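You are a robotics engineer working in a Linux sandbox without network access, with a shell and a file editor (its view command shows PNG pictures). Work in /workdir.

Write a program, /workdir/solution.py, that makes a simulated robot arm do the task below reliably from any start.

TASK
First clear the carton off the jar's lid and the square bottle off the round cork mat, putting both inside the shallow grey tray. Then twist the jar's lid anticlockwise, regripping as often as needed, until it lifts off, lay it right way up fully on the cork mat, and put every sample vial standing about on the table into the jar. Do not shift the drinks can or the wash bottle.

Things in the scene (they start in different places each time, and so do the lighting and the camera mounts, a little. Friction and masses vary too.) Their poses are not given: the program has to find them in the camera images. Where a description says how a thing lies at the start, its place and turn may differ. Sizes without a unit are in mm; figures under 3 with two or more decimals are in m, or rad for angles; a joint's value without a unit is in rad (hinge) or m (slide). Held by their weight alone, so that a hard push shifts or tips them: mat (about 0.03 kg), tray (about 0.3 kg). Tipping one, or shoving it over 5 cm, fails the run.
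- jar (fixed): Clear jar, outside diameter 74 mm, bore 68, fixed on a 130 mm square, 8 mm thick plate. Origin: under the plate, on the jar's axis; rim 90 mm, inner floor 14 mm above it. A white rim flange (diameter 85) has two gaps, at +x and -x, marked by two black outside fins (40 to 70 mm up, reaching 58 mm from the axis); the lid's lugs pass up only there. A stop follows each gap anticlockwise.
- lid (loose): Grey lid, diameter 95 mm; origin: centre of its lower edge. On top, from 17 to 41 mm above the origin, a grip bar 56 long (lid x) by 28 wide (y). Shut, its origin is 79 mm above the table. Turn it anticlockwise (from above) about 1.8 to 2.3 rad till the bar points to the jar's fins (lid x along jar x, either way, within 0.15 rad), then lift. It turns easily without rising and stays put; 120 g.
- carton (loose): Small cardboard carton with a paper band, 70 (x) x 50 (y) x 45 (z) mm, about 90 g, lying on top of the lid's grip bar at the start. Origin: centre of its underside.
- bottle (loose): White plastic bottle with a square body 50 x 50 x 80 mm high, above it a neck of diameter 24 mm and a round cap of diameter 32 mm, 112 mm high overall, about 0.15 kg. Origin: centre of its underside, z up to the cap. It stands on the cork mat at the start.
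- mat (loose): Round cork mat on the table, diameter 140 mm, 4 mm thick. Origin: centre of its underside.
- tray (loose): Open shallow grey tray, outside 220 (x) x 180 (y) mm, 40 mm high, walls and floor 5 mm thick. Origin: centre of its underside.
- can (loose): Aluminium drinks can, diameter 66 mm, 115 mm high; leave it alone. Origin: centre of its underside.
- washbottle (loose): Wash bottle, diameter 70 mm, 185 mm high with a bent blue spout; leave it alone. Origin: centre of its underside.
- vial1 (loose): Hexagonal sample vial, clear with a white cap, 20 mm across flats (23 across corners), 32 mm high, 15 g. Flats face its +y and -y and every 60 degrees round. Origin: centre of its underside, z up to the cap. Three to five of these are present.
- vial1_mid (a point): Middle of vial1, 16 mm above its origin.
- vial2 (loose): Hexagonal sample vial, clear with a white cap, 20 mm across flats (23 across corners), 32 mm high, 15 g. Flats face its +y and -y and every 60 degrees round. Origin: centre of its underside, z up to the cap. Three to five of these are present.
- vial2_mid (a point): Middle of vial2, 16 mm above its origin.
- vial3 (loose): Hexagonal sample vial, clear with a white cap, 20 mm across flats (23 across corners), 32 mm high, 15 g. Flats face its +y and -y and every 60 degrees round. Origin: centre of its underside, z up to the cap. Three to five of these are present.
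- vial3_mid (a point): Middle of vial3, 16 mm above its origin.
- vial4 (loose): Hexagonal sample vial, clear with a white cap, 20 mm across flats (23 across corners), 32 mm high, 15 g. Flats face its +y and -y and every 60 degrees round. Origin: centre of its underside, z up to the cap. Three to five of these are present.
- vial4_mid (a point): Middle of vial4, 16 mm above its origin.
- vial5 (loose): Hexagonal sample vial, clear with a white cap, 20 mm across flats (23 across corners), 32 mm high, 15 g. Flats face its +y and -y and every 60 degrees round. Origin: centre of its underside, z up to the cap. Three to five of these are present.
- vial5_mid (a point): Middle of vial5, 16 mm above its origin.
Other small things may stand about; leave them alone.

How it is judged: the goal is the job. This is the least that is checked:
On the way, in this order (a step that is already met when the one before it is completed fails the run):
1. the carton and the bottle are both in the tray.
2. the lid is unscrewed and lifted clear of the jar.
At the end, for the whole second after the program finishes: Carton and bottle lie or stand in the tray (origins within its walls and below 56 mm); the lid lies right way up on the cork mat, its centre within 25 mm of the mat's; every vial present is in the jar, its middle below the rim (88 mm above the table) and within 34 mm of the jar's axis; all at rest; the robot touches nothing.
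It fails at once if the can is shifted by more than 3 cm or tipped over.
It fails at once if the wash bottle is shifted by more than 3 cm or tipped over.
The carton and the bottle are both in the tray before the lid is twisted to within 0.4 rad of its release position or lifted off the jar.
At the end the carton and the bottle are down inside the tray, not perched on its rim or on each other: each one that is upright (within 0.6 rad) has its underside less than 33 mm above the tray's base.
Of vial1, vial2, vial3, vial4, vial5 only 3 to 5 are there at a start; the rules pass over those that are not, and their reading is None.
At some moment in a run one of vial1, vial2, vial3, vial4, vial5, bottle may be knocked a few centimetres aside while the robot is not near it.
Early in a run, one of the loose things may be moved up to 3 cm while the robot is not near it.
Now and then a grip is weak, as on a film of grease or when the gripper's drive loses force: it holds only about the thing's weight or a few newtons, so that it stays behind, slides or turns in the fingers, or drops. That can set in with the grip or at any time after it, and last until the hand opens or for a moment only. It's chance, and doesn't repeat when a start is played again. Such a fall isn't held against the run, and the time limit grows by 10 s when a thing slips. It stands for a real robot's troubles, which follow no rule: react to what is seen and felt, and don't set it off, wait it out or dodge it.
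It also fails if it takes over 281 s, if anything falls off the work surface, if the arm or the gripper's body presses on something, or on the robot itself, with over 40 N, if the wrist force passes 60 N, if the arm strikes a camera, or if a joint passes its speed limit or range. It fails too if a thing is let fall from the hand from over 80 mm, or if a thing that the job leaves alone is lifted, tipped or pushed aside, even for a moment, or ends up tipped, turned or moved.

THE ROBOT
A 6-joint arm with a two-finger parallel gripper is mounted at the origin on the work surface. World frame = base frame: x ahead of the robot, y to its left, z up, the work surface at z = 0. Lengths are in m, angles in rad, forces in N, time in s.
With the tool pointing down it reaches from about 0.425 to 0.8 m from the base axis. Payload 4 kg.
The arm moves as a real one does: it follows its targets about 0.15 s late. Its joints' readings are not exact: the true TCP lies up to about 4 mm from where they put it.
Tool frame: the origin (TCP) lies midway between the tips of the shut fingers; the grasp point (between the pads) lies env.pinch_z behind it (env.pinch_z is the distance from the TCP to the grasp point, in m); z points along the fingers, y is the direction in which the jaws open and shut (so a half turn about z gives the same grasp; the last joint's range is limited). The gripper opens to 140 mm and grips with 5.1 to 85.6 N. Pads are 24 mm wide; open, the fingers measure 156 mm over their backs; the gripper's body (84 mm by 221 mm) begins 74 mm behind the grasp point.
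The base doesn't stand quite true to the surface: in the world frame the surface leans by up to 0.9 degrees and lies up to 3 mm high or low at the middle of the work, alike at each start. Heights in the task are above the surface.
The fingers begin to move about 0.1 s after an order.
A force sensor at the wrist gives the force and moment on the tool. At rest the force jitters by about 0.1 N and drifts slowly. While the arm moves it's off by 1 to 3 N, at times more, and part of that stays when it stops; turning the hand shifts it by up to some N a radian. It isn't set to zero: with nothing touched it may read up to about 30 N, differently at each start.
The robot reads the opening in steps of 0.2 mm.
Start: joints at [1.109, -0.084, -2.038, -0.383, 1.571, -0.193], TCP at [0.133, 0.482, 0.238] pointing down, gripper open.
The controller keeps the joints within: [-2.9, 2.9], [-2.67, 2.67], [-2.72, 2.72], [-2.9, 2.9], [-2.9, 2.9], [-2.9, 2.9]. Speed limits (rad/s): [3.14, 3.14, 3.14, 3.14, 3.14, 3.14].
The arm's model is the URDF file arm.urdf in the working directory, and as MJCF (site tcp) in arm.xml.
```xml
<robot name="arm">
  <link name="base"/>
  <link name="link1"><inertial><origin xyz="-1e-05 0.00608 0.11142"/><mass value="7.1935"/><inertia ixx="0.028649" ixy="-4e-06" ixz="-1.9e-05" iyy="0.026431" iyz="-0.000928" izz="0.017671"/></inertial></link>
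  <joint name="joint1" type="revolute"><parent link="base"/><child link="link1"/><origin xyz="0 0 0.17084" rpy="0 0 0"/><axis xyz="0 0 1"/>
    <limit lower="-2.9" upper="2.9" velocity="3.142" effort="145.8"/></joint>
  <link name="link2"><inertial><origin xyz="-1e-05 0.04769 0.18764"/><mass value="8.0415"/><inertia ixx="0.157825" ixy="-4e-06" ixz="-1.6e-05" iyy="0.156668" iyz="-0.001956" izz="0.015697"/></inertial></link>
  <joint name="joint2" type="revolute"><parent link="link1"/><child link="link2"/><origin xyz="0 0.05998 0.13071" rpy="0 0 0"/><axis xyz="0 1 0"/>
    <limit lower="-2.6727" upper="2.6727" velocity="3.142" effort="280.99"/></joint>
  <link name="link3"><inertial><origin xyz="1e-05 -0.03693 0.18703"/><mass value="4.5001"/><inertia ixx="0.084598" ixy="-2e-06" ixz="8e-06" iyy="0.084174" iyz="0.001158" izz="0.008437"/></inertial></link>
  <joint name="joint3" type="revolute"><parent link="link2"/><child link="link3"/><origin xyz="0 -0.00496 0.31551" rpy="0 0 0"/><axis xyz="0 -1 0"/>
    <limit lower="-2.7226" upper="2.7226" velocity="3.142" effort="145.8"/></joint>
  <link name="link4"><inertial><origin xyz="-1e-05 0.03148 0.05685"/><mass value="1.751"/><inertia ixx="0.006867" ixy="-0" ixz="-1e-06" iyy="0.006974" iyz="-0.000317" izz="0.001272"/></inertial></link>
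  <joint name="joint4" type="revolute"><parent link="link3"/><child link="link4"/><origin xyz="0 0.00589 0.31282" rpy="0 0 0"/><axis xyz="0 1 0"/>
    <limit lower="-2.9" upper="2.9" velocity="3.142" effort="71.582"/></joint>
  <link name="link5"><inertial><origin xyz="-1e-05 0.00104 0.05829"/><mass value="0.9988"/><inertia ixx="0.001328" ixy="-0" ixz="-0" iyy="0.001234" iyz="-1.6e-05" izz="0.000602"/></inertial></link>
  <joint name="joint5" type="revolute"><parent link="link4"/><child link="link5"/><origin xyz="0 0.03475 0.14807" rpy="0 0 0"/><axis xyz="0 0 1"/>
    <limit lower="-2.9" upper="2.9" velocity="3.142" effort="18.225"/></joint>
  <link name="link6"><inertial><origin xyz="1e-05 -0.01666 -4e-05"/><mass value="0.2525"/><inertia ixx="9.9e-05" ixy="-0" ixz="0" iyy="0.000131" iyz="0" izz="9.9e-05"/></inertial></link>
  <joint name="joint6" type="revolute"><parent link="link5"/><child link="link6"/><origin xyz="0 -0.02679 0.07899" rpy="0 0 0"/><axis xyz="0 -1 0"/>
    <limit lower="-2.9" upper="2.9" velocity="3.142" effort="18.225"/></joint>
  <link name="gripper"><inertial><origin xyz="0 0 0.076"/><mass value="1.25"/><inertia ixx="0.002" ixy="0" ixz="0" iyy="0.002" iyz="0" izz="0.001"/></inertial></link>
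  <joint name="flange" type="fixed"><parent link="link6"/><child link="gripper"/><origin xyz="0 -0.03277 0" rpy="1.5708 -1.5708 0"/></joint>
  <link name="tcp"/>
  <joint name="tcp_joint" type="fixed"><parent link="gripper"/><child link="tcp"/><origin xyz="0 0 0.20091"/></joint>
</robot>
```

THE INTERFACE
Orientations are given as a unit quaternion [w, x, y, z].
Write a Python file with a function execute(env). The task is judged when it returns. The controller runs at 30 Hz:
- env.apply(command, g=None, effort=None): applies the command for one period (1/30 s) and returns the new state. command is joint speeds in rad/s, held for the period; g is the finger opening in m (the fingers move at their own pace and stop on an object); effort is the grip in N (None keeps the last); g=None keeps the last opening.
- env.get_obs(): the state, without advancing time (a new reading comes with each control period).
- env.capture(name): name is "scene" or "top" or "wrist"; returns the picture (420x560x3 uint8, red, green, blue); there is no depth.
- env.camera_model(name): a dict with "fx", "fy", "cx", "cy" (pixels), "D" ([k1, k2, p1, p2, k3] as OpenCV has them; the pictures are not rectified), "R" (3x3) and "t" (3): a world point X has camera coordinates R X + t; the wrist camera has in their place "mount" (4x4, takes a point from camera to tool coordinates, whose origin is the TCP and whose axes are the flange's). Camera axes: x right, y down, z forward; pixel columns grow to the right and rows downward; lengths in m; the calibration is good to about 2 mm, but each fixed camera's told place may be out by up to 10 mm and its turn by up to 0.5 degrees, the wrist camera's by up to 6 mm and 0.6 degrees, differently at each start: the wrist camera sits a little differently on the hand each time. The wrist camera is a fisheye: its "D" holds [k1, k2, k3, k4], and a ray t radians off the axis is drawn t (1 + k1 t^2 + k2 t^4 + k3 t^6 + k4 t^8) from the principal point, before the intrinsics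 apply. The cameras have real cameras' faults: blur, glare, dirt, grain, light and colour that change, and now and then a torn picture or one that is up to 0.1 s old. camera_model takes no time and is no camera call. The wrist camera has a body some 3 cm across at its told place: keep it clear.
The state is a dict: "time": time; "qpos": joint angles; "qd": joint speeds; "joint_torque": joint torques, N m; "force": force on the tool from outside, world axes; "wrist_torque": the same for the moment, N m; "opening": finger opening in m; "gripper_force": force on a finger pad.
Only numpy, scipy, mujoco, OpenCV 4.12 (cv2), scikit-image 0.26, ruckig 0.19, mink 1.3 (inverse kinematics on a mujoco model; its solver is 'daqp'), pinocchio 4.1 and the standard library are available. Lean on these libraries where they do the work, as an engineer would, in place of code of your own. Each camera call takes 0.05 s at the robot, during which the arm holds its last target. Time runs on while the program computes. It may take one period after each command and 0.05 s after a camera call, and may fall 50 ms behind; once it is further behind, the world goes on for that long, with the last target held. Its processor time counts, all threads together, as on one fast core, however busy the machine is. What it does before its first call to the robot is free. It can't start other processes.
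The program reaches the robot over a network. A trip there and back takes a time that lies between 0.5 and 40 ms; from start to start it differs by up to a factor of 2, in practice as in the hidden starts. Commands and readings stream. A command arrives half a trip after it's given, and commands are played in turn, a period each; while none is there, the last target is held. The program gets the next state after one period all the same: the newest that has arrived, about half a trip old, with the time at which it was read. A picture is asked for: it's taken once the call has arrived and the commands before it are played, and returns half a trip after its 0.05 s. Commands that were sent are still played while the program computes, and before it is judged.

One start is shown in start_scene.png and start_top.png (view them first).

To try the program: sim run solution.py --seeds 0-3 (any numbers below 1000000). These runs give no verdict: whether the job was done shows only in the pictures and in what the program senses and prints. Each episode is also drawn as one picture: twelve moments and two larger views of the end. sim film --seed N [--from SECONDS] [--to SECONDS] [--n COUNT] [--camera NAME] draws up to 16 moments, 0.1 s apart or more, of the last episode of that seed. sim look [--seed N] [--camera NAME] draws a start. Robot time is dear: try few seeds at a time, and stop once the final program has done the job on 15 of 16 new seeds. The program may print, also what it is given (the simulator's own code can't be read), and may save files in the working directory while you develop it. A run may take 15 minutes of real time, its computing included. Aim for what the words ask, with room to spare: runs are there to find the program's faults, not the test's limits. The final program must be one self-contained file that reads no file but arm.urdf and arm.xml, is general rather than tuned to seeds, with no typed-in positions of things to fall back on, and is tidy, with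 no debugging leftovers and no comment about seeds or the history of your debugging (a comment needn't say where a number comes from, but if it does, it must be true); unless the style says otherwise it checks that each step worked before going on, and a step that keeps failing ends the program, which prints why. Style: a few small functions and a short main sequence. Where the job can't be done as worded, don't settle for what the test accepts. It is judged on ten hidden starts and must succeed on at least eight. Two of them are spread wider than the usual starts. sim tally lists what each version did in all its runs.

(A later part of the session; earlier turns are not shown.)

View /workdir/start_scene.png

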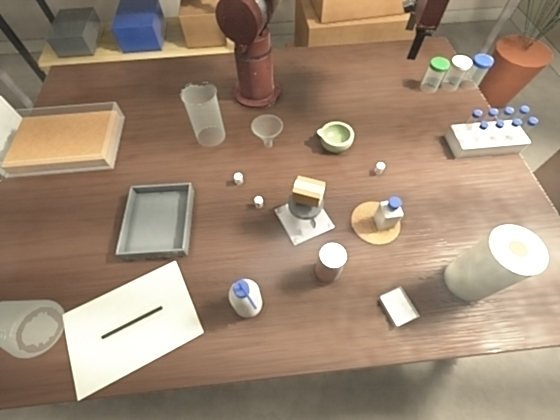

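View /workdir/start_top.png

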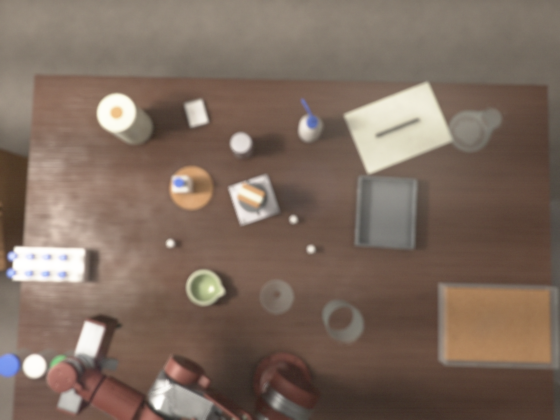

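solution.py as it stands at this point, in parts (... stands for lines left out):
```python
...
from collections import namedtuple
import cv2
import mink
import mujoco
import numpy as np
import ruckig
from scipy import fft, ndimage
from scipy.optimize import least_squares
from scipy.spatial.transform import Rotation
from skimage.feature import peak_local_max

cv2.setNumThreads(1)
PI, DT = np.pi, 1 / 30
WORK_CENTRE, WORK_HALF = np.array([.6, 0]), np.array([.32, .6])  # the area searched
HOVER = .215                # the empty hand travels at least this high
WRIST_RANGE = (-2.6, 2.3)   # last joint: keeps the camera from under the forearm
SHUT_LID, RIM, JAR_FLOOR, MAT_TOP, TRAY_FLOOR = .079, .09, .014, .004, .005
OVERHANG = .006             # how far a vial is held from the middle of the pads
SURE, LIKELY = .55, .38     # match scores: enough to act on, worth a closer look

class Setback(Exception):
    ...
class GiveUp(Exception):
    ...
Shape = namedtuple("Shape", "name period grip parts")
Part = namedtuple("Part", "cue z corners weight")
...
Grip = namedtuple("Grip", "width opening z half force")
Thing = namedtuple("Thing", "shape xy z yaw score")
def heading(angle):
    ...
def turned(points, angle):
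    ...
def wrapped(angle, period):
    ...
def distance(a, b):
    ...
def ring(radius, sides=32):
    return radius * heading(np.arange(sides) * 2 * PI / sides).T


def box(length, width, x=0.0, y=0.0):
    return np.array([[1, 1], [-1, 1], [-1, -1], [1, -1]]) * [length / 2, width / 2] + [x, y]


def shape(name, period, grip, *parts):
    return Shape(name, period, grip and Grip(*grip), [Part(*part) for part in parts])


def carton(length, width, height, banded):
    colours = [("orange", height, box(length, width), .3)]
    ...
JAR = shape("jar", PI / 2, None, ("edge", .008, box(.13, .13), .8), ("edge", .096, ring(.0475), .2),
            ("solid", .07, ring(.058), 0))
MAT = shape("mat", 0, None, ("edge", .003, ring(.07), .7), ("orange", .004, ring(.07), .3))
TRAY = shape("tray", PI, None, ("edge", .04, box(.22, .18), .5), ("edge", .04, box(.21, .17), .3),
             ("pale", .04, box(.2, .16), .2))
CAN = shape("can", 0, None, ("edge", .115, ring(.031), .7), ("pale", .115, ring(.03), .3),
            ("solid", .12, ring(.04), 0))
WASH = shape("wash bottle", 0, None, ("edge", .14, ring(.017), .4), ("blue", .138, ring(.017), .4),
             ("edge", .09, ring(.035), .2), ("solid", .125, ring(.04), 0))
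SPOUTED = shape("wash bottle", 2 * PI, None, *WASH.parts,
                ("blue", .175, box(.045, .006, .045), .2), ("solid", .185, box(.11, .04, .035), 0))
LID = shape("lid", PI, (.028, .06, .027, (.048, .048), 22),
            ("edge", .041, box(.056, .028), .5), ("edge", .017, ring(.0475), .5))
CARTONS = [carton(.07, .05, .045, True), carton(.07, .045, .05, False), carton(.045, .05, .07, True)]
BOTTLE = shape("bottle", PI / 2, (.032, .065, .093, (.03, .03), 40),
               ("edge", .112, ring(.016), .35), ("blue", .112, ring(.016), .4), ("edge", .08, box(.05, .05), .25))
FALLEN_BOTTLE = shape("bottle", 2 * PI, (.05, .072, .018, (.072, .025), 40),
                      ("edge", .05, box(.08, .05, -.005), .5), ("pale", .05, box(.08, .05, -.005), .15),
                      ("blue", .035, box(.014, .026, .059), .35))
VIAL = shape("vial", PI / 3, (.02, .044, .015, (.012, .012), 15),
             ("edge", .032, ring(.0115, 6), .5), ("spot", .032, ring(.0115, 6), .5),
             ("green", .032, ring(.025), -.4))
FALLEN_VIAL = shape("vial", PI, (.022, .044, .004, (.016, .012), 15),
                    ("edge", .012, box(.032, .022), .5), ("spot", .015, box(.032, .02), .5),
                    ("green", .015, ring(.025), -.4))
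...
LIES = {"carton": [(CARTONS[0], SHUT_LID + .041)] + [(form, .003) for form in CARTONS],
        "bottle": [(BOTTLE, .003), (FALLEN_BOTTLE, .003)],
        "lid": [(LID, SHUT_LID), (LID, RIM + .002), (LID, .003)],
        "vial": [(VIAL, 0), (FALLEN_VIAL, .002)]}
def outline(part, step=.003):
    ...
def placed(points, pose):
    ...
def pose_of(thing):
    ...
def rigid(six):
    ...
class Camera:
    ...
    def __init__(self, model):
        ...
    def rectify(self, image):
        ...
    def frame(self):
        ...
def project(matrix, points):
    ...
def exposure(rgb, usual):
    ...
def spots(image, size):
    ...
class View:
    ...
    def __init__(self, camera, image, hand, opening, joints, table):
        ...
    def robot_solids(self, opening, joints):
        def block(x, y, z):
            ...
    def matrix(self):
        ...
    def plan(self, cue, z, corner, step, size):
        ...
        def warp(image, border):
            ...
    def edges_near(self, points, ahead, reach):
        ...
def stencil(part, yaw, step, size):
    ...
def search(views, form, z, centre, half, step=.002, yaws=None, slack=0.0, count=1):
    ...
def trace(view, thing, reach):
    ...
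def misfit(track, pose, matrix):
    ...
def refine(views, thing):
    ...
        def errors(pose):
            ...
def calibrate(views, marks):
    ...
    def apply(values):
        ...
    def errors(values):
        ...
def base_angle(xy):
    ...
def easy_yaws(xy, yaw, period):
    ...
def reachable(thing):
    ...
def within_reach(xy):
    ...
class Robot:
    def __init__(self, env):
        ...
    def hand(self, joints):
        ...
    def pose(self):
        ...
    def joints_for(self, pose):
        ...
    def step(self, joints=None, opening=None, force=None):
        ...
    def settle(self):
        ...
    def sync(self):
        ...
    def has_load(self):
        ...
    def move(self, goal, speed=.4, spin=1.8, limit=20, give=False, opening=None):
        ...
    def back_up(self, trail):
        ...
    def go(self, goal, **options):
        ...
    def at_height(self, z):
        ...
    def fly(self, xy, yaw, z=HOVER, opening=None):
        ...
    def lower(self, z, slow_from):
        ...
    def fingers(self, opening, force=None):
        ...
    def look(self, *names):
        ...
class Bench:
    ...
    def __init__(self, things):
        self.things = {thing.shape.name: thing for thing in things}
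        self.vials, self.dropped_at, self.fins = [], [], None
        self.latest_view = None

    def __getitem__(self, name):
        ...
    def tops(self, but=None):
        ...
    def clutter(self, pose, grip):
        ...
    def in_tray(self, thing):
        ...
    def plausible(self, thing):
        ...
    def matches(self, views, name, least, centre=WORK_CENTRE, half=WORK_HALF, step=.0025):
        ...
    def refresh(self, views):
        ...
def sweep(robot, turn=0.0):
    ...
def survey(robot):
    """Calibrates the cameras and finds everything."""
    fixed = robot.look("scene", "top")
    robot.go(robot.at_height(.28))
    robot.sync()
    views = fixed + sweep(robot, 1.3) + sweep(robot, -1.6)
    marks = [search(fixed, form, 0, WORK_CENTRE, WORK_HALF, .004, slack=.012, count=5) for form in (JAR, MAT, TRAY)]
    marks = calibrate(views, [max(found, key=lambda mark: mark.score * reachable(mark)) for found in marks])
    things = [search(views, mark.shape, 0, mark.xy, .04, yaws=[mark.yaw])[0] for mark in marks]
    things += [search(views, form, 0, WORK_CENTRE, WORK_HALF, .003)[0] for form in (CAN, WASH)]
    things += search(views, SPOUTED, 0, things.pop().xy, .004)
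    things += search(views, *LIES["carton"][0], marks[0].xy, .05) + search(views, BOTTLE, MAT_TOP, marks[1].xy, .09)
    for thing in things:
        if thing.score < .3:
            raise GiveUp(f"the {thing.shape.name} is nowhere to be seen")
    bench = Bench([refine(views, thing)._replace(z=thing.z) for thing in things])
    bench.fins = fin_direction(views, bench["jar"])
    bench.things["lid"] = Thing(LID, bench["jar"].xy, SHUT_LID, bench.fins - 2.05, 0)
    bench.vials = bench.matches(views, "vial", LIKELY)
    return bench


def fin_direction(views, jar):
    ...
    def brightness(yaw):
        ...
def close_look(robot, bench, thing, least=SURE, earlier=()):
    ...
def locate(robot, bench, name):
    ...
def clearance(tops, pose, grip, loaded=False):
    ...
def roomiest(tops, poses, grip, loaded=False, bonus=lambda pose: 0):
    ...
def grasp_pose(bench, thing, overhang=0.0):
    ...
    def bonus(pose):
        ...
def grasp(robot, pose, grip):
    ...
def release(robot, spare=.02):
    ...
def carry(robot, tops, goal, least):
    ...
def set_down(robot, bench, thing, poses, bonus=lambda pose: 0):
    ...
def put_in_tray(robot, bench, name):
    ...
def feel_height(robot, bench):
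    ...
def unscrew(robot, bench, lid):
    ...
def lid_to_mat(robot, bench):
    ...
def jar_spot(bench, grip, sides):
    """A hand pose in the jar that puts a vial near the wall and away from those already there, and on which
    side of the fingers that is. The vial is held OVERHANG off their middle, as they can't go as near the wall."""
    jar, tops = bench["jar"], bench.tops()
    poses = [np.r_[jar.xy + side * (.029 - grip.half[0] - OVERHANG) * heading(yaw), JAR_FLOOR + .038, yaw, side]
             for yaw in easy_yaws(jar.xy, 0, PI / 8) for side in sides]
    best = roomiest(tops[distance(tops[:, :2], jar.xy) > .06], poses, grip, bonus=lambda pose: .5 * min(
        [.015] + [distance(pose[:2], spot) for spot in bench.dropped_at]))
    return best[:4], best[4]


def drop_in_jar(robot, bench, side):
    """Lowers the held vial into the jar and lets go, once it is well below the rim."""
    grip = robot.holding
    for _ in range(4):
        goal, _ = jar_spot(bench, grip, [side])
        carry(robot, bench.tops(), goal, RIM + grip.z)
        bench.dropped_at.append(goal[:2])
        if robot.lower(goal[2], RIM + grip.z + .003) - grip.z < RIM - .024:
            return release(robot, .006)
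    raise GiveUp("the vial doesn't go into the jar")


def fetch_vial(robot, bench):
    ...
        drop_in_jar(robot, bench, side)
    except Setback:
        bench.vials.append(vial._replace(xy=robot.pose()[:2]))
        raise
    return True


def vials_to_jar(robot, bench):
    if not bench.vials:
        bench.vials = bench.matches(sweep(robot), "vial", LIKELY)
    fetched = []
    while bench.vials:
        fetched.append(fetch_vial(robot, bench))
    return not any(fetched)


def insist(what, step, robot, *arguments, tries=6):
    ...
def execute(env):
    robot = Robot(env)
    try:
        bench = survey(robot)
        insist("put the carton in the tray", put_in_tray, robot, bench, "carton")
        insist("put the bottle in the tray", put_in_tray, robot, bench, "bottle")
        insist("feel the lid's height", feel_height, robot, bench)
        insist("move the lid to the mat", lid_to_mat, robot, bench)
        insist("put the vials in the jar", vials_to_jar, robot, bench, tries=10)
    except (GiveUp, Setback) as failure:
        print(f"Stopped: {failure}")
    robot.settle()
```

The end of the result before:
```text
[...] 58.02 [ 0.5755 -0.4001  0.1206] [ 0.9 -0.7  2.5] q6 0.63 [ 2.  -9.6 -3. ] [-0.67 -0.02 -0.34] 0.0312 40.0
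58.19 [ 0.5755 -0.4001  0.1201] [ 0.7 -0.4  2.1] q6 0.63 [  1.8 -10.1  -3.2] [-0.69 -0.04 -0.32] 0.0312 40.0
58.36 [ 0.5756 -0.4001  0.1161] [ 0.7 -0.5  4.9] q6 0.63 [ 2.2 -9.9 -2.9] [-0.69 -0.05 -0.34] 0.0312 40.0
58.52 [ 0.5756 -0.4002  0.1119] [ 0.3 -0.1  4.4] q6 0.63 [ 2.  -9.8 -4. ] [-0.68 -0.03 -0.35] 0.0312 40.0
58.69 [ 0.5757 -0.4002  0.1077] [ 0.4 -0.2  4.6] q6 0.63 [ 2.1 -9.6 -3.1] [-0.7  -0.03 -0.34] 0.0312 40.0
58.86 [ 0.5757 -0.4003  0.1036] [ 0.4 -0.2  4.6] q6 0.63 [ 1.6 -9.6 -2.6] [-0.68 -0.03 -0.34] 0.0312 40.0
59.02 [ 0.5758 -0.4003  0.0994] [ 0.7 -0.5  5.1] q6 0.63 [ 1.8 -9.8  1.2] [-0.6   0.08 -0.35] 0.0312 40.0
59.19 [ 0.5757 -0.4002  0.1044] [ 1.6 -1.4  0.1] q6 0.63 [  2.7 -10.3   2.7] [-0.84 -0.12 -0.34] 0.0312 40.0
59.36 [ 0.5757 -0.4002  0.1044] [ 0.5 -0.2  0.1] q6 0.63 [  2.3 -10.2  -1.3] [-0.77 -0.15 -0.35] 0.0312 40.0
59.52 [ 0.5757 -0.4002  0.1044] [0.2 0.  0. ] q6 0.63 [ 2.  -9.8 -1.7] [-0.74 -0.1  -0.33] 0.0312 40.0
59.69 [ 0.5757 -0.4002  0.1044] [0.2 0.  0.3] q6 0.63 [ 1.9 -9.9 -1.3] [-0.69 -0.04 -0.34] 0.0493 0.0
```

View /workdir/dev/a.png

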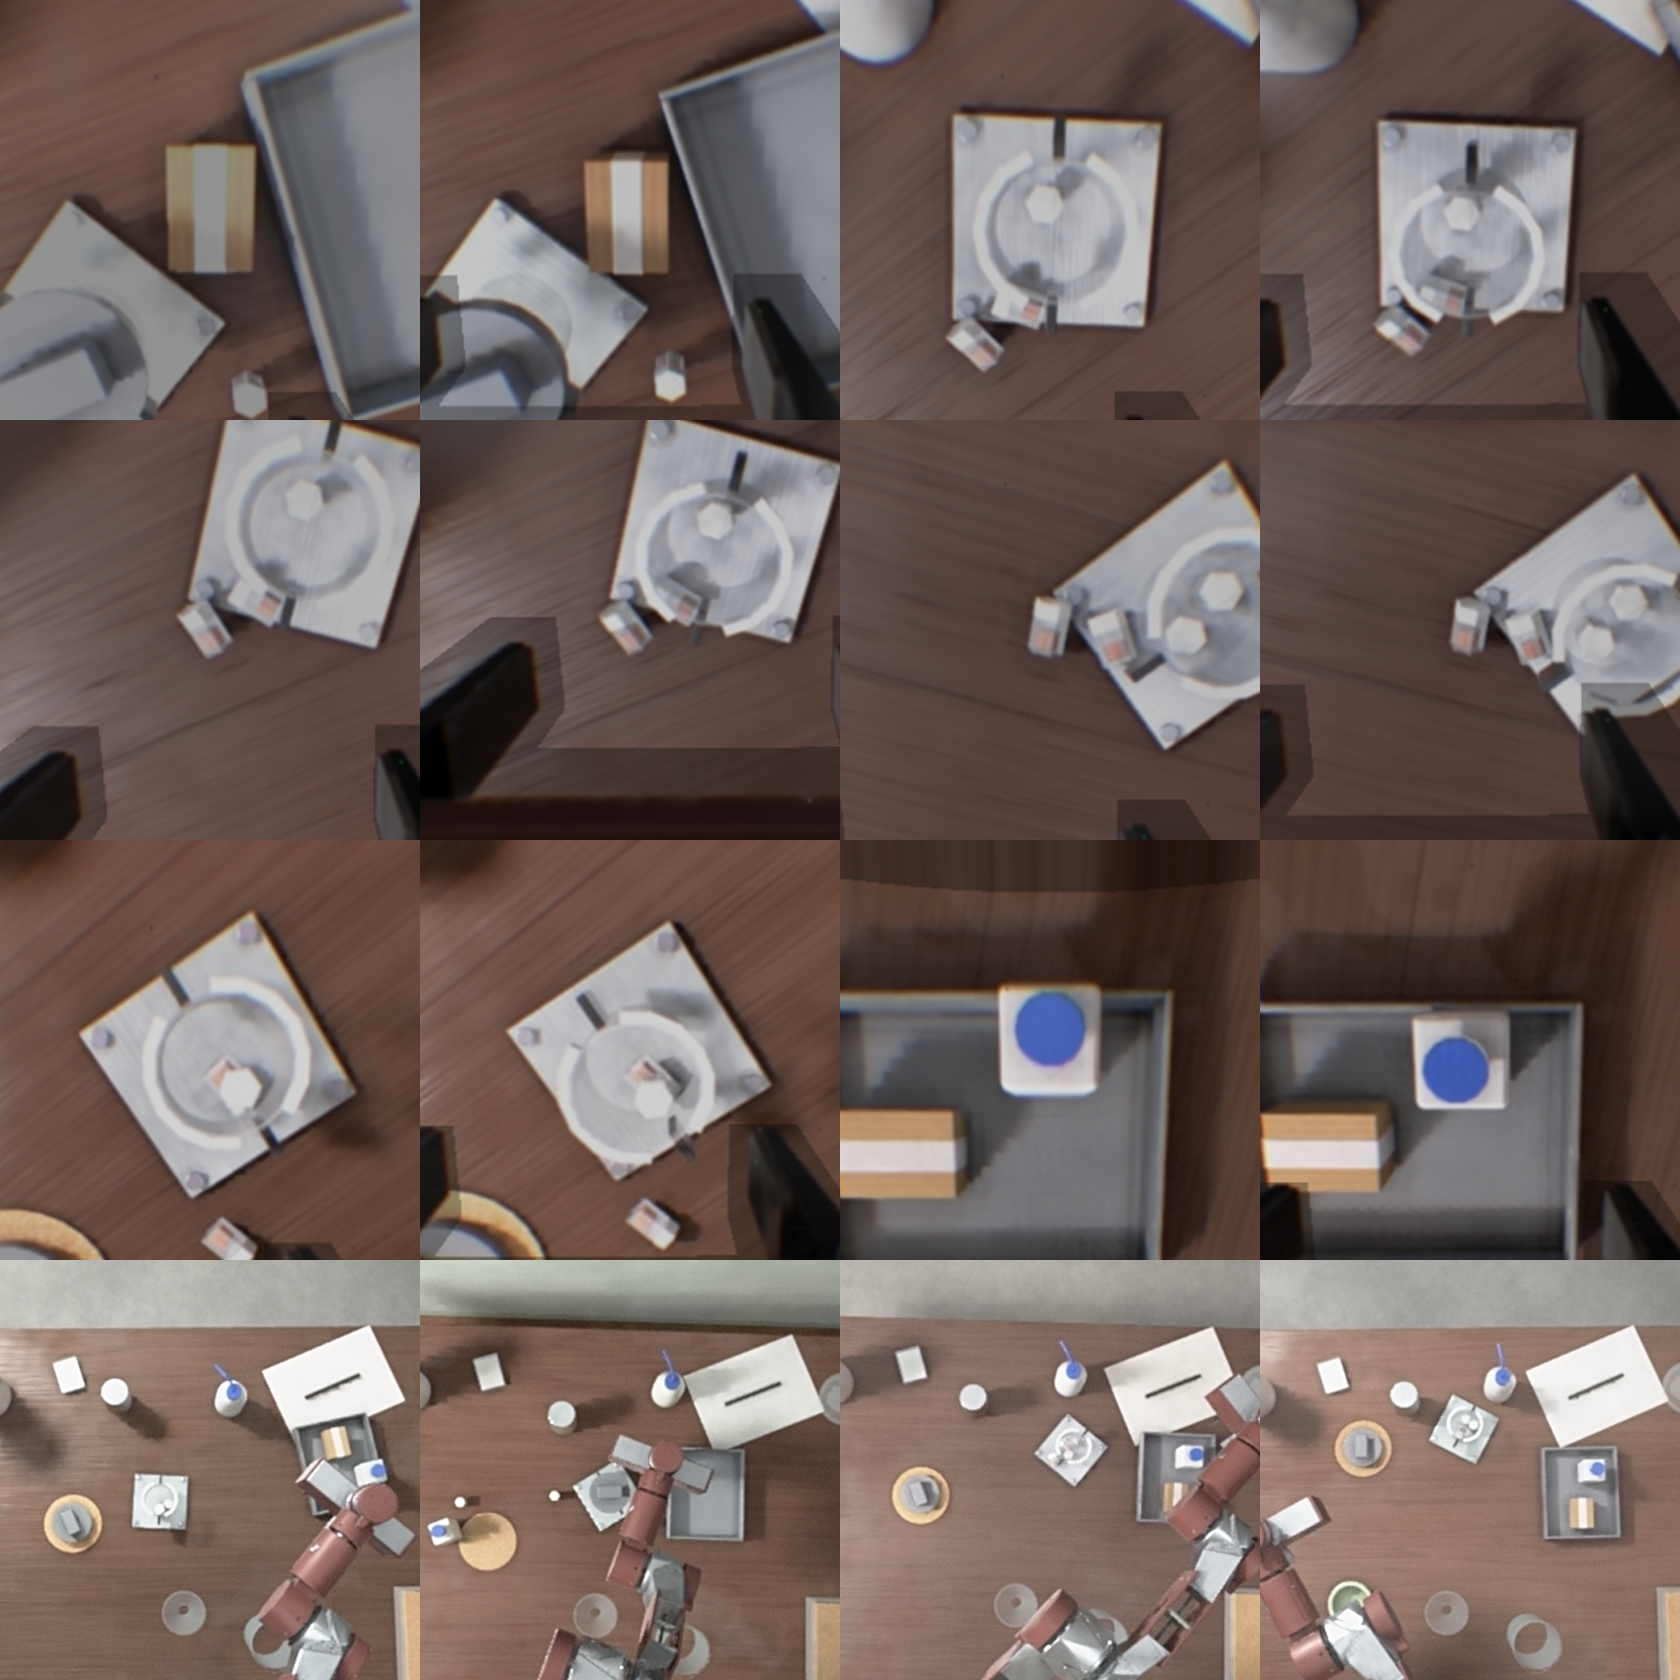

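```bash
cd /workdir; python - <<'E'
s=open('solution.py').read()
def R(a,b):
    global s
    assert s.count(a)==1,(s.count(a),a);s=s.replace(a,b)
R("np.array([.6, 0]), np.array([.32, .6])","np.array([.57, 0]), np.array([.35, .6])")
R('''        self.vials, self.dropped_at, self.fins = [], [], None
        self.latest_view = None
''','''        self.fins = None            # the direction of the jar's fins
        self.vials = []             # likely vials on the table
        self.vials_seen = self.vials_in = 0
        self.used_spots = []        # where in the jar vials have been lowered
        self.latest_view = None
''')
s=s.replace("bench.dropped_at","bench.used_spots")
R('''    bench.vials = bench.matches(views, "vial", LIKELY)
''','''    bench.vials = bench.matches(views, "vial", LIKELY)
    bench.vials_seen = max(3, sum(vial.score > SURE for vial in bench.vials))
''')
R('''            return release(robot, .006)
''','''            release(robot, .006)
            bench.vials_in += 1
            return
''')
R('''def vials_to_jar(robot, bench):
''','''def vials_to_jar(robot, bench):
    """Fetches the listed vials; it is done when a new sweep of the table turns up no more."""
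''')
R('''        insist("put the vials in the jar", vials_to_jar, robot, bench, tries=10)
''','''        insist("clear the table of vials", vials_to_jar, robot, bench, tries=10)
        insist("see that the bottle is still in the tray", put_in_tray, robot, bench, "bottle")
        if bench.vials_in < bench.vials_seen:
            raise GiveUp(f"only {bench.vials_in} of {bench.vials_seen} vials were put in; the rest can't be found")
        print(f"Finished, with {bench.vials_in} vials in the jar")
''')
R('''        print(f"Stopped: {failure}")
    robot.settle()
''','''        print(f"Stopped: {failure}")
        if not robot.holding:
            robot.move(robot.at_height(max(HOVER, robot.pose()[2])))
    robot.settle()
''')
R("def shape(name","def make_shape(name");
import re
s=re.sub(r'(= |return )shape\(',r'\1make_shape(',s)
open('solution.py','w').write(s)
E
wc -l solution.py; cat solution.py | sed -n '1,130p;425,900p'
```

```text
899 solution.py
"""Clear the jar's lid and the mat, open the jar, and put the sample vials into it.

Things are found by matching their outlines in several pictures at once. The cameras are first
calibrated against each other and the table. All poses are in the table's frame (z = 0 on its surface);
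a hand pose is (x, y, z, yaw) with the fingers pointing down. Every step is checked, by touch and by a
fresh look, and tried again from wherever the thing then lies.
"""
from collections import namedtuple

import cv2
import mink
import mujoco
import numpy as np
import ruckig
from scipy import fft, ndimage
from scipy.optimize import least_squares
from scipy.spatial.transform import Rotation
from skimage.feature import peak_local_max

cv2.setNumThreads(1)
PI, DT = np.pi, 1 / 30
WORK_CENTRE, WORK_HALF = np.array([.57, 0]), np.array([.35, .6])  # the area searched
HOVER = .215                # the empty hand travels at least this high
WRIST_RANGE = (-2.6, 2.3)   # last joint: keeps the camera from under the forearm
SHUT_LID, RIM, JAR_FLOOR, MAT_TOP, TRAY_FLOOR = .079, .09, .014, .004, .005
OVERHANG = .006             # how far a vial is held from the middle of the pads
SURE, LIKELY = .55, .38     # match scores: enough to act on, worth a closer look


class Setback(Exception):
    """A step went wrong and can be tried again."""


class GiveUp(Exception):
    """The job can't go on."""


# ---------------------------------------------------------------- shapes

# A shape is what a thing shows from above: level outlines and patches of colour, each at its height.
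# It looks the same after a turn of `period` (0: round). A "solid" part is only there to be avoided.
Shape = namedtuple("Shape", "name period grip parts")
Part = namedtuple("Part", "cue z corners weight")
# A grip closes along the shape's y, the fingertips `z` above its underside; `half` is the load's half size.
Grip = namedtuple("Grip", "width opening z half force")
Thing = namedtuple("Thing", "shape xy z yaw score")


def heading(angle):
    return np.array([np.cos(angle), np.sin(angle)])


def turned(points, angle):
    c, s = heading(angle)
    return np.asarray(points) @ [[c, s], [-s, c]]


def wrapped(angle, period):
    return (angle + period / 2) % period - period / 2


def distance(a, b):
    return np.linalg.norm(np.asarray(a) - b, axis=-1)


def ring(radius, sides=32):
    return radius * heading(np.arange(sides) * 2 * PI / sides).T


def box(length, width, x=0.0, y=0.0):
    return np.array([[1, 1], [-1, 1], [-1, -1], [1, -1]]) * [length / 2, width / 2] + [x, y]


def make_shape(name, period, grip, *parts):
    return Shape(name, period, grip and Grip(*grip), [Part(*part) for part in parts])


def carton(length, width, height, banded):
    colours = [("orange", height, box(length, width), .3)]
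    if banded:
        colours = [("orange", height, box(length, .016, 0, y), .14) for y in (-.017, .017)]
        colours += [("pale", height, box(length, .018), .1), ("edge", height, box(length, .018), .12)]
    return make_shape("carton", PI, (width, width + .03, height - .027, (length / 2, width / 2), 30),
                 ("edge", height, box(length, width), .5 if banded else .6), *colours)


JAR = make_shape("jar", PI / 2, None, ("edge", .008, box(.13, .13), .8), ("edge", .096, ring(.0475), .2),
            ("solid", .07, ring(.058), 0))
MAT = make_shape("mat", 0, None, ("edge", .003, ring(.07), .7), ("orange", .004, ring(.07), .3))
TRAY = make_shape("tray", PI, None, ("edge", .04, box(.22, .18), .5), ("edge", .04, box(.21, .17), .3),
             ("pale", .04, box(.2, .16), .2))
CAN = make_shape("can", 0, None, ("edge", .115, ring(.031), .7), ("pale", .115, ring(.03), .3),
            ("solid", .12, ring(.04), 0))
WASH = make_shape("wash bottle", 0, None, ("edge", .14, ring(.017), .4), ("blue", .138, ring(.017), .4),
             ("edge", .09, ring(.035), .2), ("solid", .125, ring(.04), 0))
SPOUTED = make_shape("wash bottle", 2 * PI, None, *WASH.parts,
                ("blue", .175, box(.045, .006, .045), .2), ("solid", .185, box(.11, .04, .035), 0))
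LID = make_shape("lid", PI, (.028, .06, .027, (.048, .048), 22),
            ("edge", .041, box(.056, .028), .5), ("edge", .017, ring(.0475), .5))
CARTONS = [carton(.07, .05, .045, True), carton(.07, .045, .05, False), carton(.045, .05, .07, True)]
BOTTLE = make_shape("bottle", PI / 2, (.032, .065, .093, (.03, .03), 40),
               ("edge", .112, ring(.016), .35), ("blue", .112, ring(.016), .4), ("edge", .08, box(.05, .05), .25))
FALLEN_BOTTLE = make_shape("bottle", 2 * PI, (.05, .072, .018, (.072, .025), 40),
                      ("edge", .05, box(.08, .05, -.005), .5), ("pale", .05, box(.08, .05, -.005), .15),
                      ("blue", .035, box(.014, .026, .059), .35))
VIAL = make_shape("vial", PI / 3, (.02, .044, .015, (.012, .012), 15),
             ("edge", .032, ring(.0115, 6), .5), ("spot", .032, ring(.0115, 6), .5),
             ("green", .032, ring(.025), -.4))
FALLEN_VIAL = make_shape("vial", PI, (.022, .044, .004, (.016, .012), 15),
                    ("edge", .012, box(.032, .022), .5), ("spot", .015, box(.032, .02), .5),
                    ("green", .015, ring(.025), -.4))

# Each way in which a thing may lie: its shape and the height of its underside.
LIES = {"carton": [(CARTONS[0], SHUT_LID + .041)] + [(form, .003) for form in CARTONS],
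        "bottle": [(BOTTLE, .003), (FALLEN_BOTTLE, .003)],
        "lid": [(LID, SHUT_LID), (LID, RIM + .002), (LID, .003)],
        "vial": [(VIAL, 0), (FALLEN_VIAL, .002)]}


def outline(part, step=.003):
    """Points along a part's border, and the border's direction at each."""
    points, tangents = [], []
    for a, b in zip(part.corners, np.roll(part.corners, -1, 0)):
        length = np.linalg.norm(b - a)
        count = max(1, round(length / step))
        points += [a + (b - a) * (i + .5) / count for i in range(count)]
        tangents += [(b - a) / length] * count
    return np.array(points), np.array(tangents)


    def pose(self):
        """The commanded hand pose."""
        hand = np.linalg.inv(rigid(self.table)) @ self.hand(self.target)
        rough = self.target[0] - self.target[5]
        yaw = rough + wrapped(np.arctan2(hand[1, 0], hand[0, 0]) - rough, 2 * PI)
        return np.r_[hand[:3, 3] - [0, 0, self.touch_height], yaw]

    def joints_for(self, pose):
        c, s = heading(pose[3])
        hand = [[c, s, 0, pose[0]], [s, -c, 0, pose[1]], [0, 0, -1, pose[2] + self.touch_height], [0, 0, 0, 1]]
        self.task.set_target(mink.SE3.from_matrix(rigid(self.table) @ hand))
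        self.arm.update(self.target)
        for _ in range(2):
            self.arm.integrate_inplace(mink.solve_ik(self.arm, [self.task], 1, "daqp", damping=1e-5), 1)
        return self.arm.q

    def step(self, joints=None, opening=None, force=None):
        speed = np.zeros(6) if joints is None else (joints - self.target) / DT
        speed /= max(1, np.abs(speed).max() / 2.6)
        self.state = self.env.apply(speed, opening, force)
        self.target = self.target + speed * DT
        return np.array(self.state["force"])

    def settle(self):
        for count in range(20):
            self.step()
            if count >= 6 and np.abs(self.state["qd"]).max() < .008:
                break

    def sync(self):
        """With the arm at rest and free, take its target from the joint readings."""
        self.settle()
        self.target = np.array(self.state["qpos"])

    def has_load(self):
        return self.state["opening"] > .6 * self.holding.width

    def move(self, goal, speed=.4, spin=1.8, limit=20, give=False, opening=None):
        """A straight move. Stops and returns False if the wrist feels more than `limit`; with `give` the hand
        yields to sideways forces. Raises Setback if the load is lost."""
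        planner, plan, out = ruckig.Ruckig(4, DT), ruckig.InputParameter(4), ruckig.OutputParameter(4)
        plan.current_position, plan.target_position = self.pose(), goal
        plan.max_velocity, plan.synchronization = [speed] * 3 + [spin], ruckig.Synchronization.Phase
        plan.max_acceleration, plan.max_jerk = [1.1] * 3 + [4.5], [9] * 3 + [35]
        rest, shift = np.mean([self.step(opening=opening) for _ in range(2)], axis=0), np.zeros(4)
        trail, working = [self.target], True
        while working:
            working = planner.update(plan, out) == ruckig.Result.Working
            out.pass_to_input(plan)
            felt = self.step(self.joints_for(out.new_position + shift)) - rest
            trail.append(self.target)
            if give:
                shift[:2] += (felt - felt.clip(-2, 2))[:2] * .0004 * DT
            if np.linalg.norm(felt) > limit:
                self.back_up(trail)
                return False
            if self.holding and not self.has_load():
                if out.new_velocity[2] < -.01:
                    self.back_up(trail)
                self.holding = None
                raise Setback("it slipped from the fingers")
        return True

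    def back_up(self, trail):
        """The arm lags its target: takes the target back along its trail to where the arm is."""
        here = self.hand(np.array(self.state["qpos"]))
        joints = min(trail[-12:], key=lambda q: np.linalg.norm((self.hand(q) - here) * [.05, .05, 0, 1]))
        for _ in range(3):
            self.step(joints)
        self.settle()

    def go(self, goal, **options):
        if not self.move(goal, **options):
            raise GiveUp("the load ran into something") if self.holding else Setback("the hand ran into something")

    def at_height(self, z):
        return np.r_[self.pose()[:2], z, self.pose()[3]]

    def fly(self, xy, yaw, z=HOVER, opening=None):
        """Takes the empty hand to a place, over everything on the table."""
        if self.pose()[2] < HOVER - .01:
            self.go(self.at_height(HOVER))
        self.go([*xy, z, yaw], opening=opening)
        self.settle()

    def lower(self, z, slow_from):
        """Down to z, the last stretch slowly and by feel. Returns the height reached."""
        if self.pose()[2] <= slow_from or self.move(self.at_height(slow_from), speed=.25, limit=12):
            self.settle()
            if self.move(self.at_height(z), speed=.025, limit=4.5):
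                self.settle()
        return self.pose()[2]

    def fingers(self, opening, force=None):
        """Moves the fingers until they stop. Returns the opening."""
        openings = []
        while len(openings) < 10 or (np.ptp(openings[-4:]) > .0005 and len(openings) < 75):
            self.step(opening=opening, force=force)
            openings.append(self.state["opening"])
        return openings[-1]

    def look(self, *names):
        views = []
        for name in names:
            image = self.env.capture(name)
            self.state = self.env.get_obs()
            hand = self.hand(np.array(self.state["qpos"]))
            views.append(View(self.cameras[name], image, hand, self.state["opening"],
                              self.arm.data.xpos[1:].copy(), self.table))
        return views


# ---------------------------------------------------------------- keeping track of the table

class Bench:
    """Where everything was last seen."""

    def __init__(self, things):
        self.things = {thing.shape.name: thing for thing in things}
        self.fins = None            # the direction of the jar's fins
        self.vials = []             # likely vials on the table
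        self.vials_seen = self.vials_in = 0
        self.used_spots = []        # where in the jar vials have been lowered
        self.latest_view = None

    def __getitem__(self, name):
        return self.things[name]

    def tops(self, but=None):
        """Points along the top outline of everything, and of the ground kept clear round the robot's foot."""
        points = [np.c_[ring(.33, 200), np.full(200, .18)]]
        for thing in [*self.things.values(), *self.vials]:
            for part in thing.shape.parts:
                if thing is not but and part.cue in ("edge", "solid", "blue"):
                    flat = outline(part, .006)[0]
                    points.append(placed(np.c_[flat, np.full(len(flat), part.z)], pose_of(thing)))
        return np.vstack(points)

    def clutter(self, pose, grip):
        """From 0 to 1, how little the place where a finger would come down looks like bare table."""
        pale = []
        for side in (-1, 1):
            finger = pose[:2] + turned([0, side * (grip.opening / 2 + .008)], pose[3])
            cue, seen = self.latest_view.plan("pale", .02, finger - .01, .002, (11, 11))
            pale.append(cue.sum() / (seen.sum() + 1e-6))
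        return max(pale)

    def in_tray(self, thing):
        corners = np.vstack([turned(part.corners, thing.yaw) for part in thing.shape.parts]) + thing.xy
        local = turned(corners - self["tray"].xy, -self["tray"].yaw)
        return (np.abs(local) < [.109, .089]).all() and thing.z < .02

    def plausible(self, thing):
        """False for a match that lies where something else is known to stand."""
        radii = {"can": .04, "wash bottle": .055}
        if thing.z < .05:
            radii["jar"] = .045
        if thing.shape.name == "vial":
            radii.update(bottle=.045, carton=.05, lid=.05)
        return reachable(thing) and all(
            distance(thing.xy, self[name].xy) > radius for name, radius in radii.items() if name in self.things)

    def matches(self, views, name, least, centre=WORK_CENTRE, half=WORK_HALF, step=.0025):
        """Where a thing may be, in any of its ways of lying, the best match first."""
        found = []
        for form, z in LIES[name]:
            area = (centre, half) if z < .05 else (self["jar"].xy, .04)
            if (np.abs(area[0] - centre) < half + .04).all():
                found += search(views, form, z, *area, step, count=12 if name == "vial" else 3)
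        kept = []
        for thing in sorted(found, key=lambda thing: -thing.score):
            if thing.score > least and self.plausible(thing) and all(distance(thing.xy, k.xy) > .02 for k in kept):
                kept.append(thing)
        return kept

    def refresh(self, views):
        """Follows the things that stand about, in case one has been moved."""
        self.latest_view = views[-1]
        for name in ("tray", "mat", "can", "wash bottle"):
            old = self[name]
            yaws = old.yaw + np.linspace(-.2, .2, 11) if old.shape.period else None
            for new in search(views, old.shape, 0, old.xy, .042, .003, yaws):
                if new.score > SURE and distance(new.xy, old.xy) > .006:
                    self.things[name] = refine(views, new)


def sweep(robot, turn=0.0):
    """Pictures from along the work area, with the wrist turned by `turn`."""
    views = []
    bearings = np.array([.66, .26, -.14, -.54])
    for index, bearing in enumerate(bearings if robot.pose()[1] > 0 else bearings[::-1]):
        xy = (.62 if turn else .57) * heading(bearing)
        robot.fly(xy, base_angle(xy) + turn, .27, opening=.14)
        views += robot.look("wrist", "scene", "top") if index in (0, 3) else robot.look("wrist")
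    return views


def survey(robot):
    """Calibrates the cameras and finds everything."""
    fixed = robot.look("scene", "top")
    robot.go(robot.at_height(.28))
    robot.sync()
    views = fixed + sweep(robot, 1.3) + sweep(robot, -1.6)
    marks = [search(fixed, form, 0, WORK_CENTRE, WORK_HALF, .004, slack=.012, count=5) for form in (JAR, MAT, TRAY)]
    marks = calibrate(views, [max(found, key=lambda mark: mark.score * reachable(mark)) for found in marks])
    things = [search(views, mark.shape, 0, mark.xy, .04, yaws=[mark.yaw])[0] for mark in marks]
    things += [search(views, form, 0, WORK_CENTRE, WORK_HALF, .003)[0] for form in (CAN, WASH)]
    things += search(views, SPOUTED, 0, things.pop().xy, .004)
    things += search(views, *LIES["carton"][0], marks[0].xy, .05) + search(views, BOTTLE, MAT_TOP, marks[1].xy, .09)
    for thing in things:
        if thing.score < .3:
            raise GiveUp(f"the {thing.shape.name} is nowhere to be seen")
    bench = Bench([refine(views, thing)._replace(z=thing.z) for thing in things])
    bench.fins = fin_direction(views, bench["jar"])
    bench.things["lid"] = Thing(LID, bench["jar"].xy, SHUT_LID, bench.fins - 2.05, 0)
    bench.vials = bench.matches(views, "vial", LIKELY)
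    bench.vials_seen = max(3, sum(vial.score > SURE for vial in bench.vials))
    return bench


def fin_direction(views, jar):
    """Of the plate's two axes, the one along which the black fins stand."""
    fins = np.array(np.meshgrid([-.054, -.048, .048, .054], [0], [.046, .055, .064])).reshape(3, -1).T

    def brightness(yaw):
        samples = []
        for view in views:
            pixels = project(view.matrix(), placed(fins, np.r_[jar.xy, 0, yaw]))[None].astype(np.float32)
            seen = cv2.remap(view.clear, pixels, None, cv2.INTER_NEAREST) > 0
            samples += list(cv2.remap(view.colour, pixels, None, cv2.INTER_LINEAR)[seen][:, 0])
        return np.mean(np.log(np.array(samples) + .1))

    return min(jar.yaw, jar.yaw + PI / 2, key=brightness)


def close_look(robot, bench, thing, least=SURE, earlier=()):
    """Looks at a thing's last known place from two sides, adding to any earlier views that still hold.
    Returns the matches there, the best first."""
    yaw = grasp_pose(bench, thing)[3] if thing.z > .05 or not bench.in_tray(thing) else robot.pose()[3]
    z = max(HOVER, thing.z + .125)
    robot.fly(within_reach(thing.xy - turned([.075, -.03], yaw)), yaw, z, opening=.1)
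    views = [*earlier, *robot.look("wrist", "scene", "top")]
    robot.fly(within_reach(thing.xy), yaw, z)
    views += robot.look("wrist")
    bench.refresh(views)
    name = thing.shape.name
    found = bench.matches(views, name, least, thing.xy, .08, .001 if name == "vial" else .002)
    return [refine(views, match) for match in (found if name == "vial" else found[:1])]


def locate(robot, bench, name):
    """Finds a thing where it was last seen or, failing that, anywhere on the table."""
    found = close_look(robot, bench, bench[name])
    if not found:
        views = sweep(robot)
        for guess in bench.matches(views, name, .3, step=.003)[:1]:
            found = close_look(robot, bench, guess, (SURE + LIKELY) / 2, views)
    if not found:
        raise Setback(f"can't see the {name}")
    bench.things[name] = found[0]
    return found[0]


# ---------------------------------------------------------------- picking and placing

def clearance(tops, pose, grip, loaded=False):
    """The least gap between the surroundings and the hand (and its load) at a pose."""
    # each piece: its middle along the hand's x, half its size, and its underside's height over the fingertips
    pieces = [(0, (.013, grip.opening / 2 + .011), 0), (0, (.043, .111), .085), (.078, (.02, .04), .16)]
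    if loaded:
        pieces.append((0, grip.half, -grip.z))
    local = turned(tops[:, :2] - pose[:2], -pose[3])
    return min(np.maximum((np.abs(local - [x, 0]) - half).max(1), pose[2] + z - tops[:, 2]).min()
               for x, half, z in pieces)


def roomiest(tops, poses, grip, loaded=False, bonus=lambda pose: 0):
    """Of the poses with enough room (or else the most room), the best by `bonus` and ease of the wrist."""
    return max(poses, key=lambda pose: min(clearance(tops, pose, grip, loaded), .015) + bonus(pose)
               - .001 * abs(pose[3] - base_angle(pose[:2])))


def grasp_pose(bench, thing, overhang=0.0):
    """The roomiest hand pose to grip a thing square to its faces; a standing vial may be gripped askew."""
    grip, period, askew = thing.shape.grip, min(thing.shape.period, PI), thing.shape is VIAL
    poses = [np.r_[thing.xy - overhang * heading(yaw), thing.z + grip.z, yaw]
             for yaw in easy_yaws(thing.xy, thing.yaw, period / 2 if askew else period)]

    def bonus(pose):
        return -.008 * (abs(wrapped(pose[3] - thing.yaw, period)) + bench.clutter(pose, grip)) if askew else 0

    return roomiest(bench.tops(but=thing), poses, grip, bonus=bonus)


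def grasp(robot, pose, grip):
    robot.go([*pose[:2], robot.pose()[2], pose[3]], opening=grip.opening)
    robot.fingers(grip.opening)
    if robot.lower(pose[2], pose[2] + .025) > pose[2] + .008:
        raise Setback("the fingers met something on the way down")
    if abs(robot.fingers(0, grip.force) - grip.width) > .0058:
        robot.fingers(grip.opening)
        raise Setback("the fingers didn't close on it")
    robot.holding = grip


def release(robot, spare=.02):
    robot.holding = None
    robot.fingers(robot.state["opening"] + spare)


def carry(robot, tops, goal, least):
    """Lifts the load to `least`, or as much higher as the way needs, and takes it to above `goal`."""
    grip = robot.holding
    aside = distance(tops[:, None, :2], np.linspace(robot.pose()[:2], goal[:2], 40)).min(1)
    under_load, under_body = (tops[aside < radius, 2].max(initial=0) for radius in (max(grip.half) + .028, .135))
    z = max(under_load + grip.z + .02, under_body - .065, goal[2] + .02, least)
    robot.go(robot.at_height(z), speed=.2, limit=15)
    robot.go([*goal[:2], z, goal[3]], speed=.3)


def set_down(robot, bench, thing, poses, bonus=lambda pose: 0):
    """Carries the held thing to the best of the poses and lowers it until it rests."""
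    grip, tops = robot.holding, bench.tops(but=thing)
    goal = roomiest(tops, poses, grip, True, bonus)
    try:
        carry(robot, tops, goal, thing.z + grip.z + .04)
        reached = robot.lower(goal[2] - .008, goal[2] + .015)
    finally:
        x, y, z, yaw = robot.pose()
        bench.things[thing.shape.name] = thing._replace(xy=np.array([x, y]), z=min(thing.z, z - grip.z), yaw=yaw)
    if reached > goal[2] + .06:
        raise GiveUp(f"something is in the way of the {thing.shape.name}")
    release(robot)


# ---------------------------------------------------------------- the steps
# Each returns True once its result is there, and otherwise works towards it.

def put_in_tray(robot, bench, name):
    thing = locate(robot, bench, name)
    if bench.in_tray(thing):
        return True
    grip, tray = thing.shape.grip, bench["tray"]
    grasp(robot, grasp_pose(bench, thing), grip)
    spots = [tray.xy + turned([x, y], tray.yaw) for x in (-.05, .05) for y in (-.025, 0, .025)]
    poses = [np.r_[xy, TRAY_FLOOR + grip.z, yaw] for xy in spots for yaw in easy_yaws(xy, tray.yaw, PI / 2)]
    set_down(robot, bench, thing, poses, bonus=lambda pose: .03 * distance(pose[:2], bench["jar"].xy))


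def feel_height(robot, bench):
    """Touches the lid's bar, to learn the true height of the fingertips."""
    lid, top = bench["lid"], SHUT_LID + .041
    robot.fly(lid.xy, easy_yaws(lid.xy, lid.yaw, PI)[0], opening=0)
    robot.fingers(0, 15)
    error = robot.lower(top - .016, top + .014) - top
    robot.go(robot.at_height(top + .04))
    if abs(error) > .01:
        raise Setback("the lid's bar isn't where it should be")
    robot.touch_height += error
    return True


def unscrew(robot, bench, lid):
    """Grips the lid and turns it as far towards the fins as the wrist goes. True if it is free."""
    to_go = (bench.fins - lid.yaw + .4) % PI - .4
    least, most = base_angle(lid.xy) - np.array(WRIST_RANGE[::-1])
    start = least + (lid.yaw - least) % PI
    if abs(to_go) < .4:
        start = easy_yaws(lid.xy, lid.yaw, PI)[0]
    end = min(start + to_go, most)
    grasp(robot, np.r_[lid.xy, SHUT_LID + LID.grip.z, start], LID.grip)
    robot.move([*robot.pose()[:3], end], spin=.65, limit=30, give=True)
    robot.settle()
    return abs(robot.pose()[3] - start - to_go) < .08


def lid_to_mat(robot, bench):
    lid = locate(robot, bench, "lid")
    mat = bench["mat"]
    if lid.z < .012 and distance(lid.xy, mat.xy) < .015:
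        return True
    if abs(lid.z - SHUT_LID) > .006:
        grasp(robot, grasp_pose(bench, lid), LID.grip)
    elif not (unscrew(robot, bench, lid)
              and robot.move(robot.at_height(RIM + .008 + LID.grip.z), speed=.025, limit=14, give=True)):
        release(robot)
        return False
    set_down(robot, bench, lid, [np.r_[mat.xy, MAT_TOP + LID.grip.z, yaw] for yaw in easy_yaws(mat.xy, 0, PI / 8)])


def jar_spot(bench, grip, sides):
    """A hand pose in the jar that puts a vial near the wall and away from those already there, and on which
    side of the fingers that is. The vial is held OVERHANG off their middle, as they can't go as near the wall."""
    jar, tops = bench["jar"], bench.tops()
    poses = [np.r_[jar.xy + side * (.029 - grip.half[0] - OVERHANG) * heading(yaw), JAR_FLOOR + .038, yaw, side]
             for yaw in easy_yaws(jar.xy, 0, PI / 8) for side in sides]
    best = roomiest(tops[distance(tops[:, :2], jar.xy) > .06], poses, grip, bonus=lambda pose: .5 * min(
        [.015] + [distance(pose[:2], spot) for spot in bench.used_spots]))
    return best[:4], best[4]


def drop_in_jar(robot, bench, side):
    """Lowers the held vial into the jar and lets go, once it is well below the rim."""
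    grip = robot.holding
    for _ in range(4):
        goal, _ = jar_spot(bench, grip, [side])
        carry(robot, bench.tops(), goal, RIM + grip.z)
        bench.used_spots.append(goal[:2])
        if robot.lower(goal[2], RIM + grip.z + .003) - grip.z < RIM - .024:
            release(robot, .006)
            bench.vials_in += 1
            return
    raise GiveUp("the vial doesn't go into the jar")


def fetch_vial(robot, bench):
    """Puts the next vial on the list into the jar. False if a close look shows none there."""
    guess = bench.vials.pop(0)
    found = close_look(robot, bench, guess)
    bench.vials = found + [v for v in bench.vials if all(distance(v.xy, f.xy) > .02 for f in found)]
    if not found:
        return False
    vial = bench.vials.pop(int(np.argmin([distance(f.xy, guess.xy) for f in found])))
    _, side = jar_spot(bench, vial.shape.grip, (-1, 1))
    try:
        grasp(robot, grasp_pose(bench, vial, side * OVERHANG), vial.shape.grip)
        drop_in_jar(robot, bench, side)
    except Setback:
        bench.vials.append(vial._replace(xy=robot.pose()[:2]))
        raise
    return True


def vials_to_jar(robot, bench):
    """Fetches the listed vials; it is done when a new sweep of the table turns up no more."""
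    if not bench.vials:
        bench.vials = bench.matches(sweep(robot), "vial", LIKELY)
    fetched = []
    while bench.vials:
        fetched.append(fetch_vial(robot, bench))
    return not any(fetched)


def insist(what, step, robot, *arguments, tries=6):
    """Repeats a step until it finds its result achieved."""
    reason = "it is still not done"
    for _ in range(tries):
        try:
            if step(robot, *arguments):
                print(f"{robot.state['time']:5.1f} s  done: {what}")
                return
        except Setback as setback:
            reason = setback
            print(f"{robot.state['time']:5.1f} s  {what}: {setback}")
    raise GiveUp(f"could not {what}: {reason}")


def execute(env):
    robot = Robot(env)
    try:
        bench = survey(robot)
        insist("put the carton in the tray", put_in_tray, robot, bench, "carton")
        insist("put the bottle in the tray", put_in_tray, robot, bench, "bottle")
        insist("feel the lid's height", feel_height, robot, bench)
        insist("move the lid to the mat", lid_to_mat, robot, bench)
        insist("clear the table of vials", vials_to_jar, robot, bench, tries=10)
        insist("see that the bottle is still in the tray", put_in_tray, robot, bench, "bottle")
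        if bench.vials_in < bench.vials_seen:
            raise GiveUp(f"only {bench.vials_in} of {bench.vials_seen} vials were put in; the rest can't be found")
        print(f"Finished, with {bench.vials_in} vials in the jar")
    except (GiveUp, Setback) as failure:
        print(f"Stopped: {failure}")
        if not robot.holding:
            robot.move(robot.at_height(max(HOVER, robot.pose()[2])))
    robot.settle()
```

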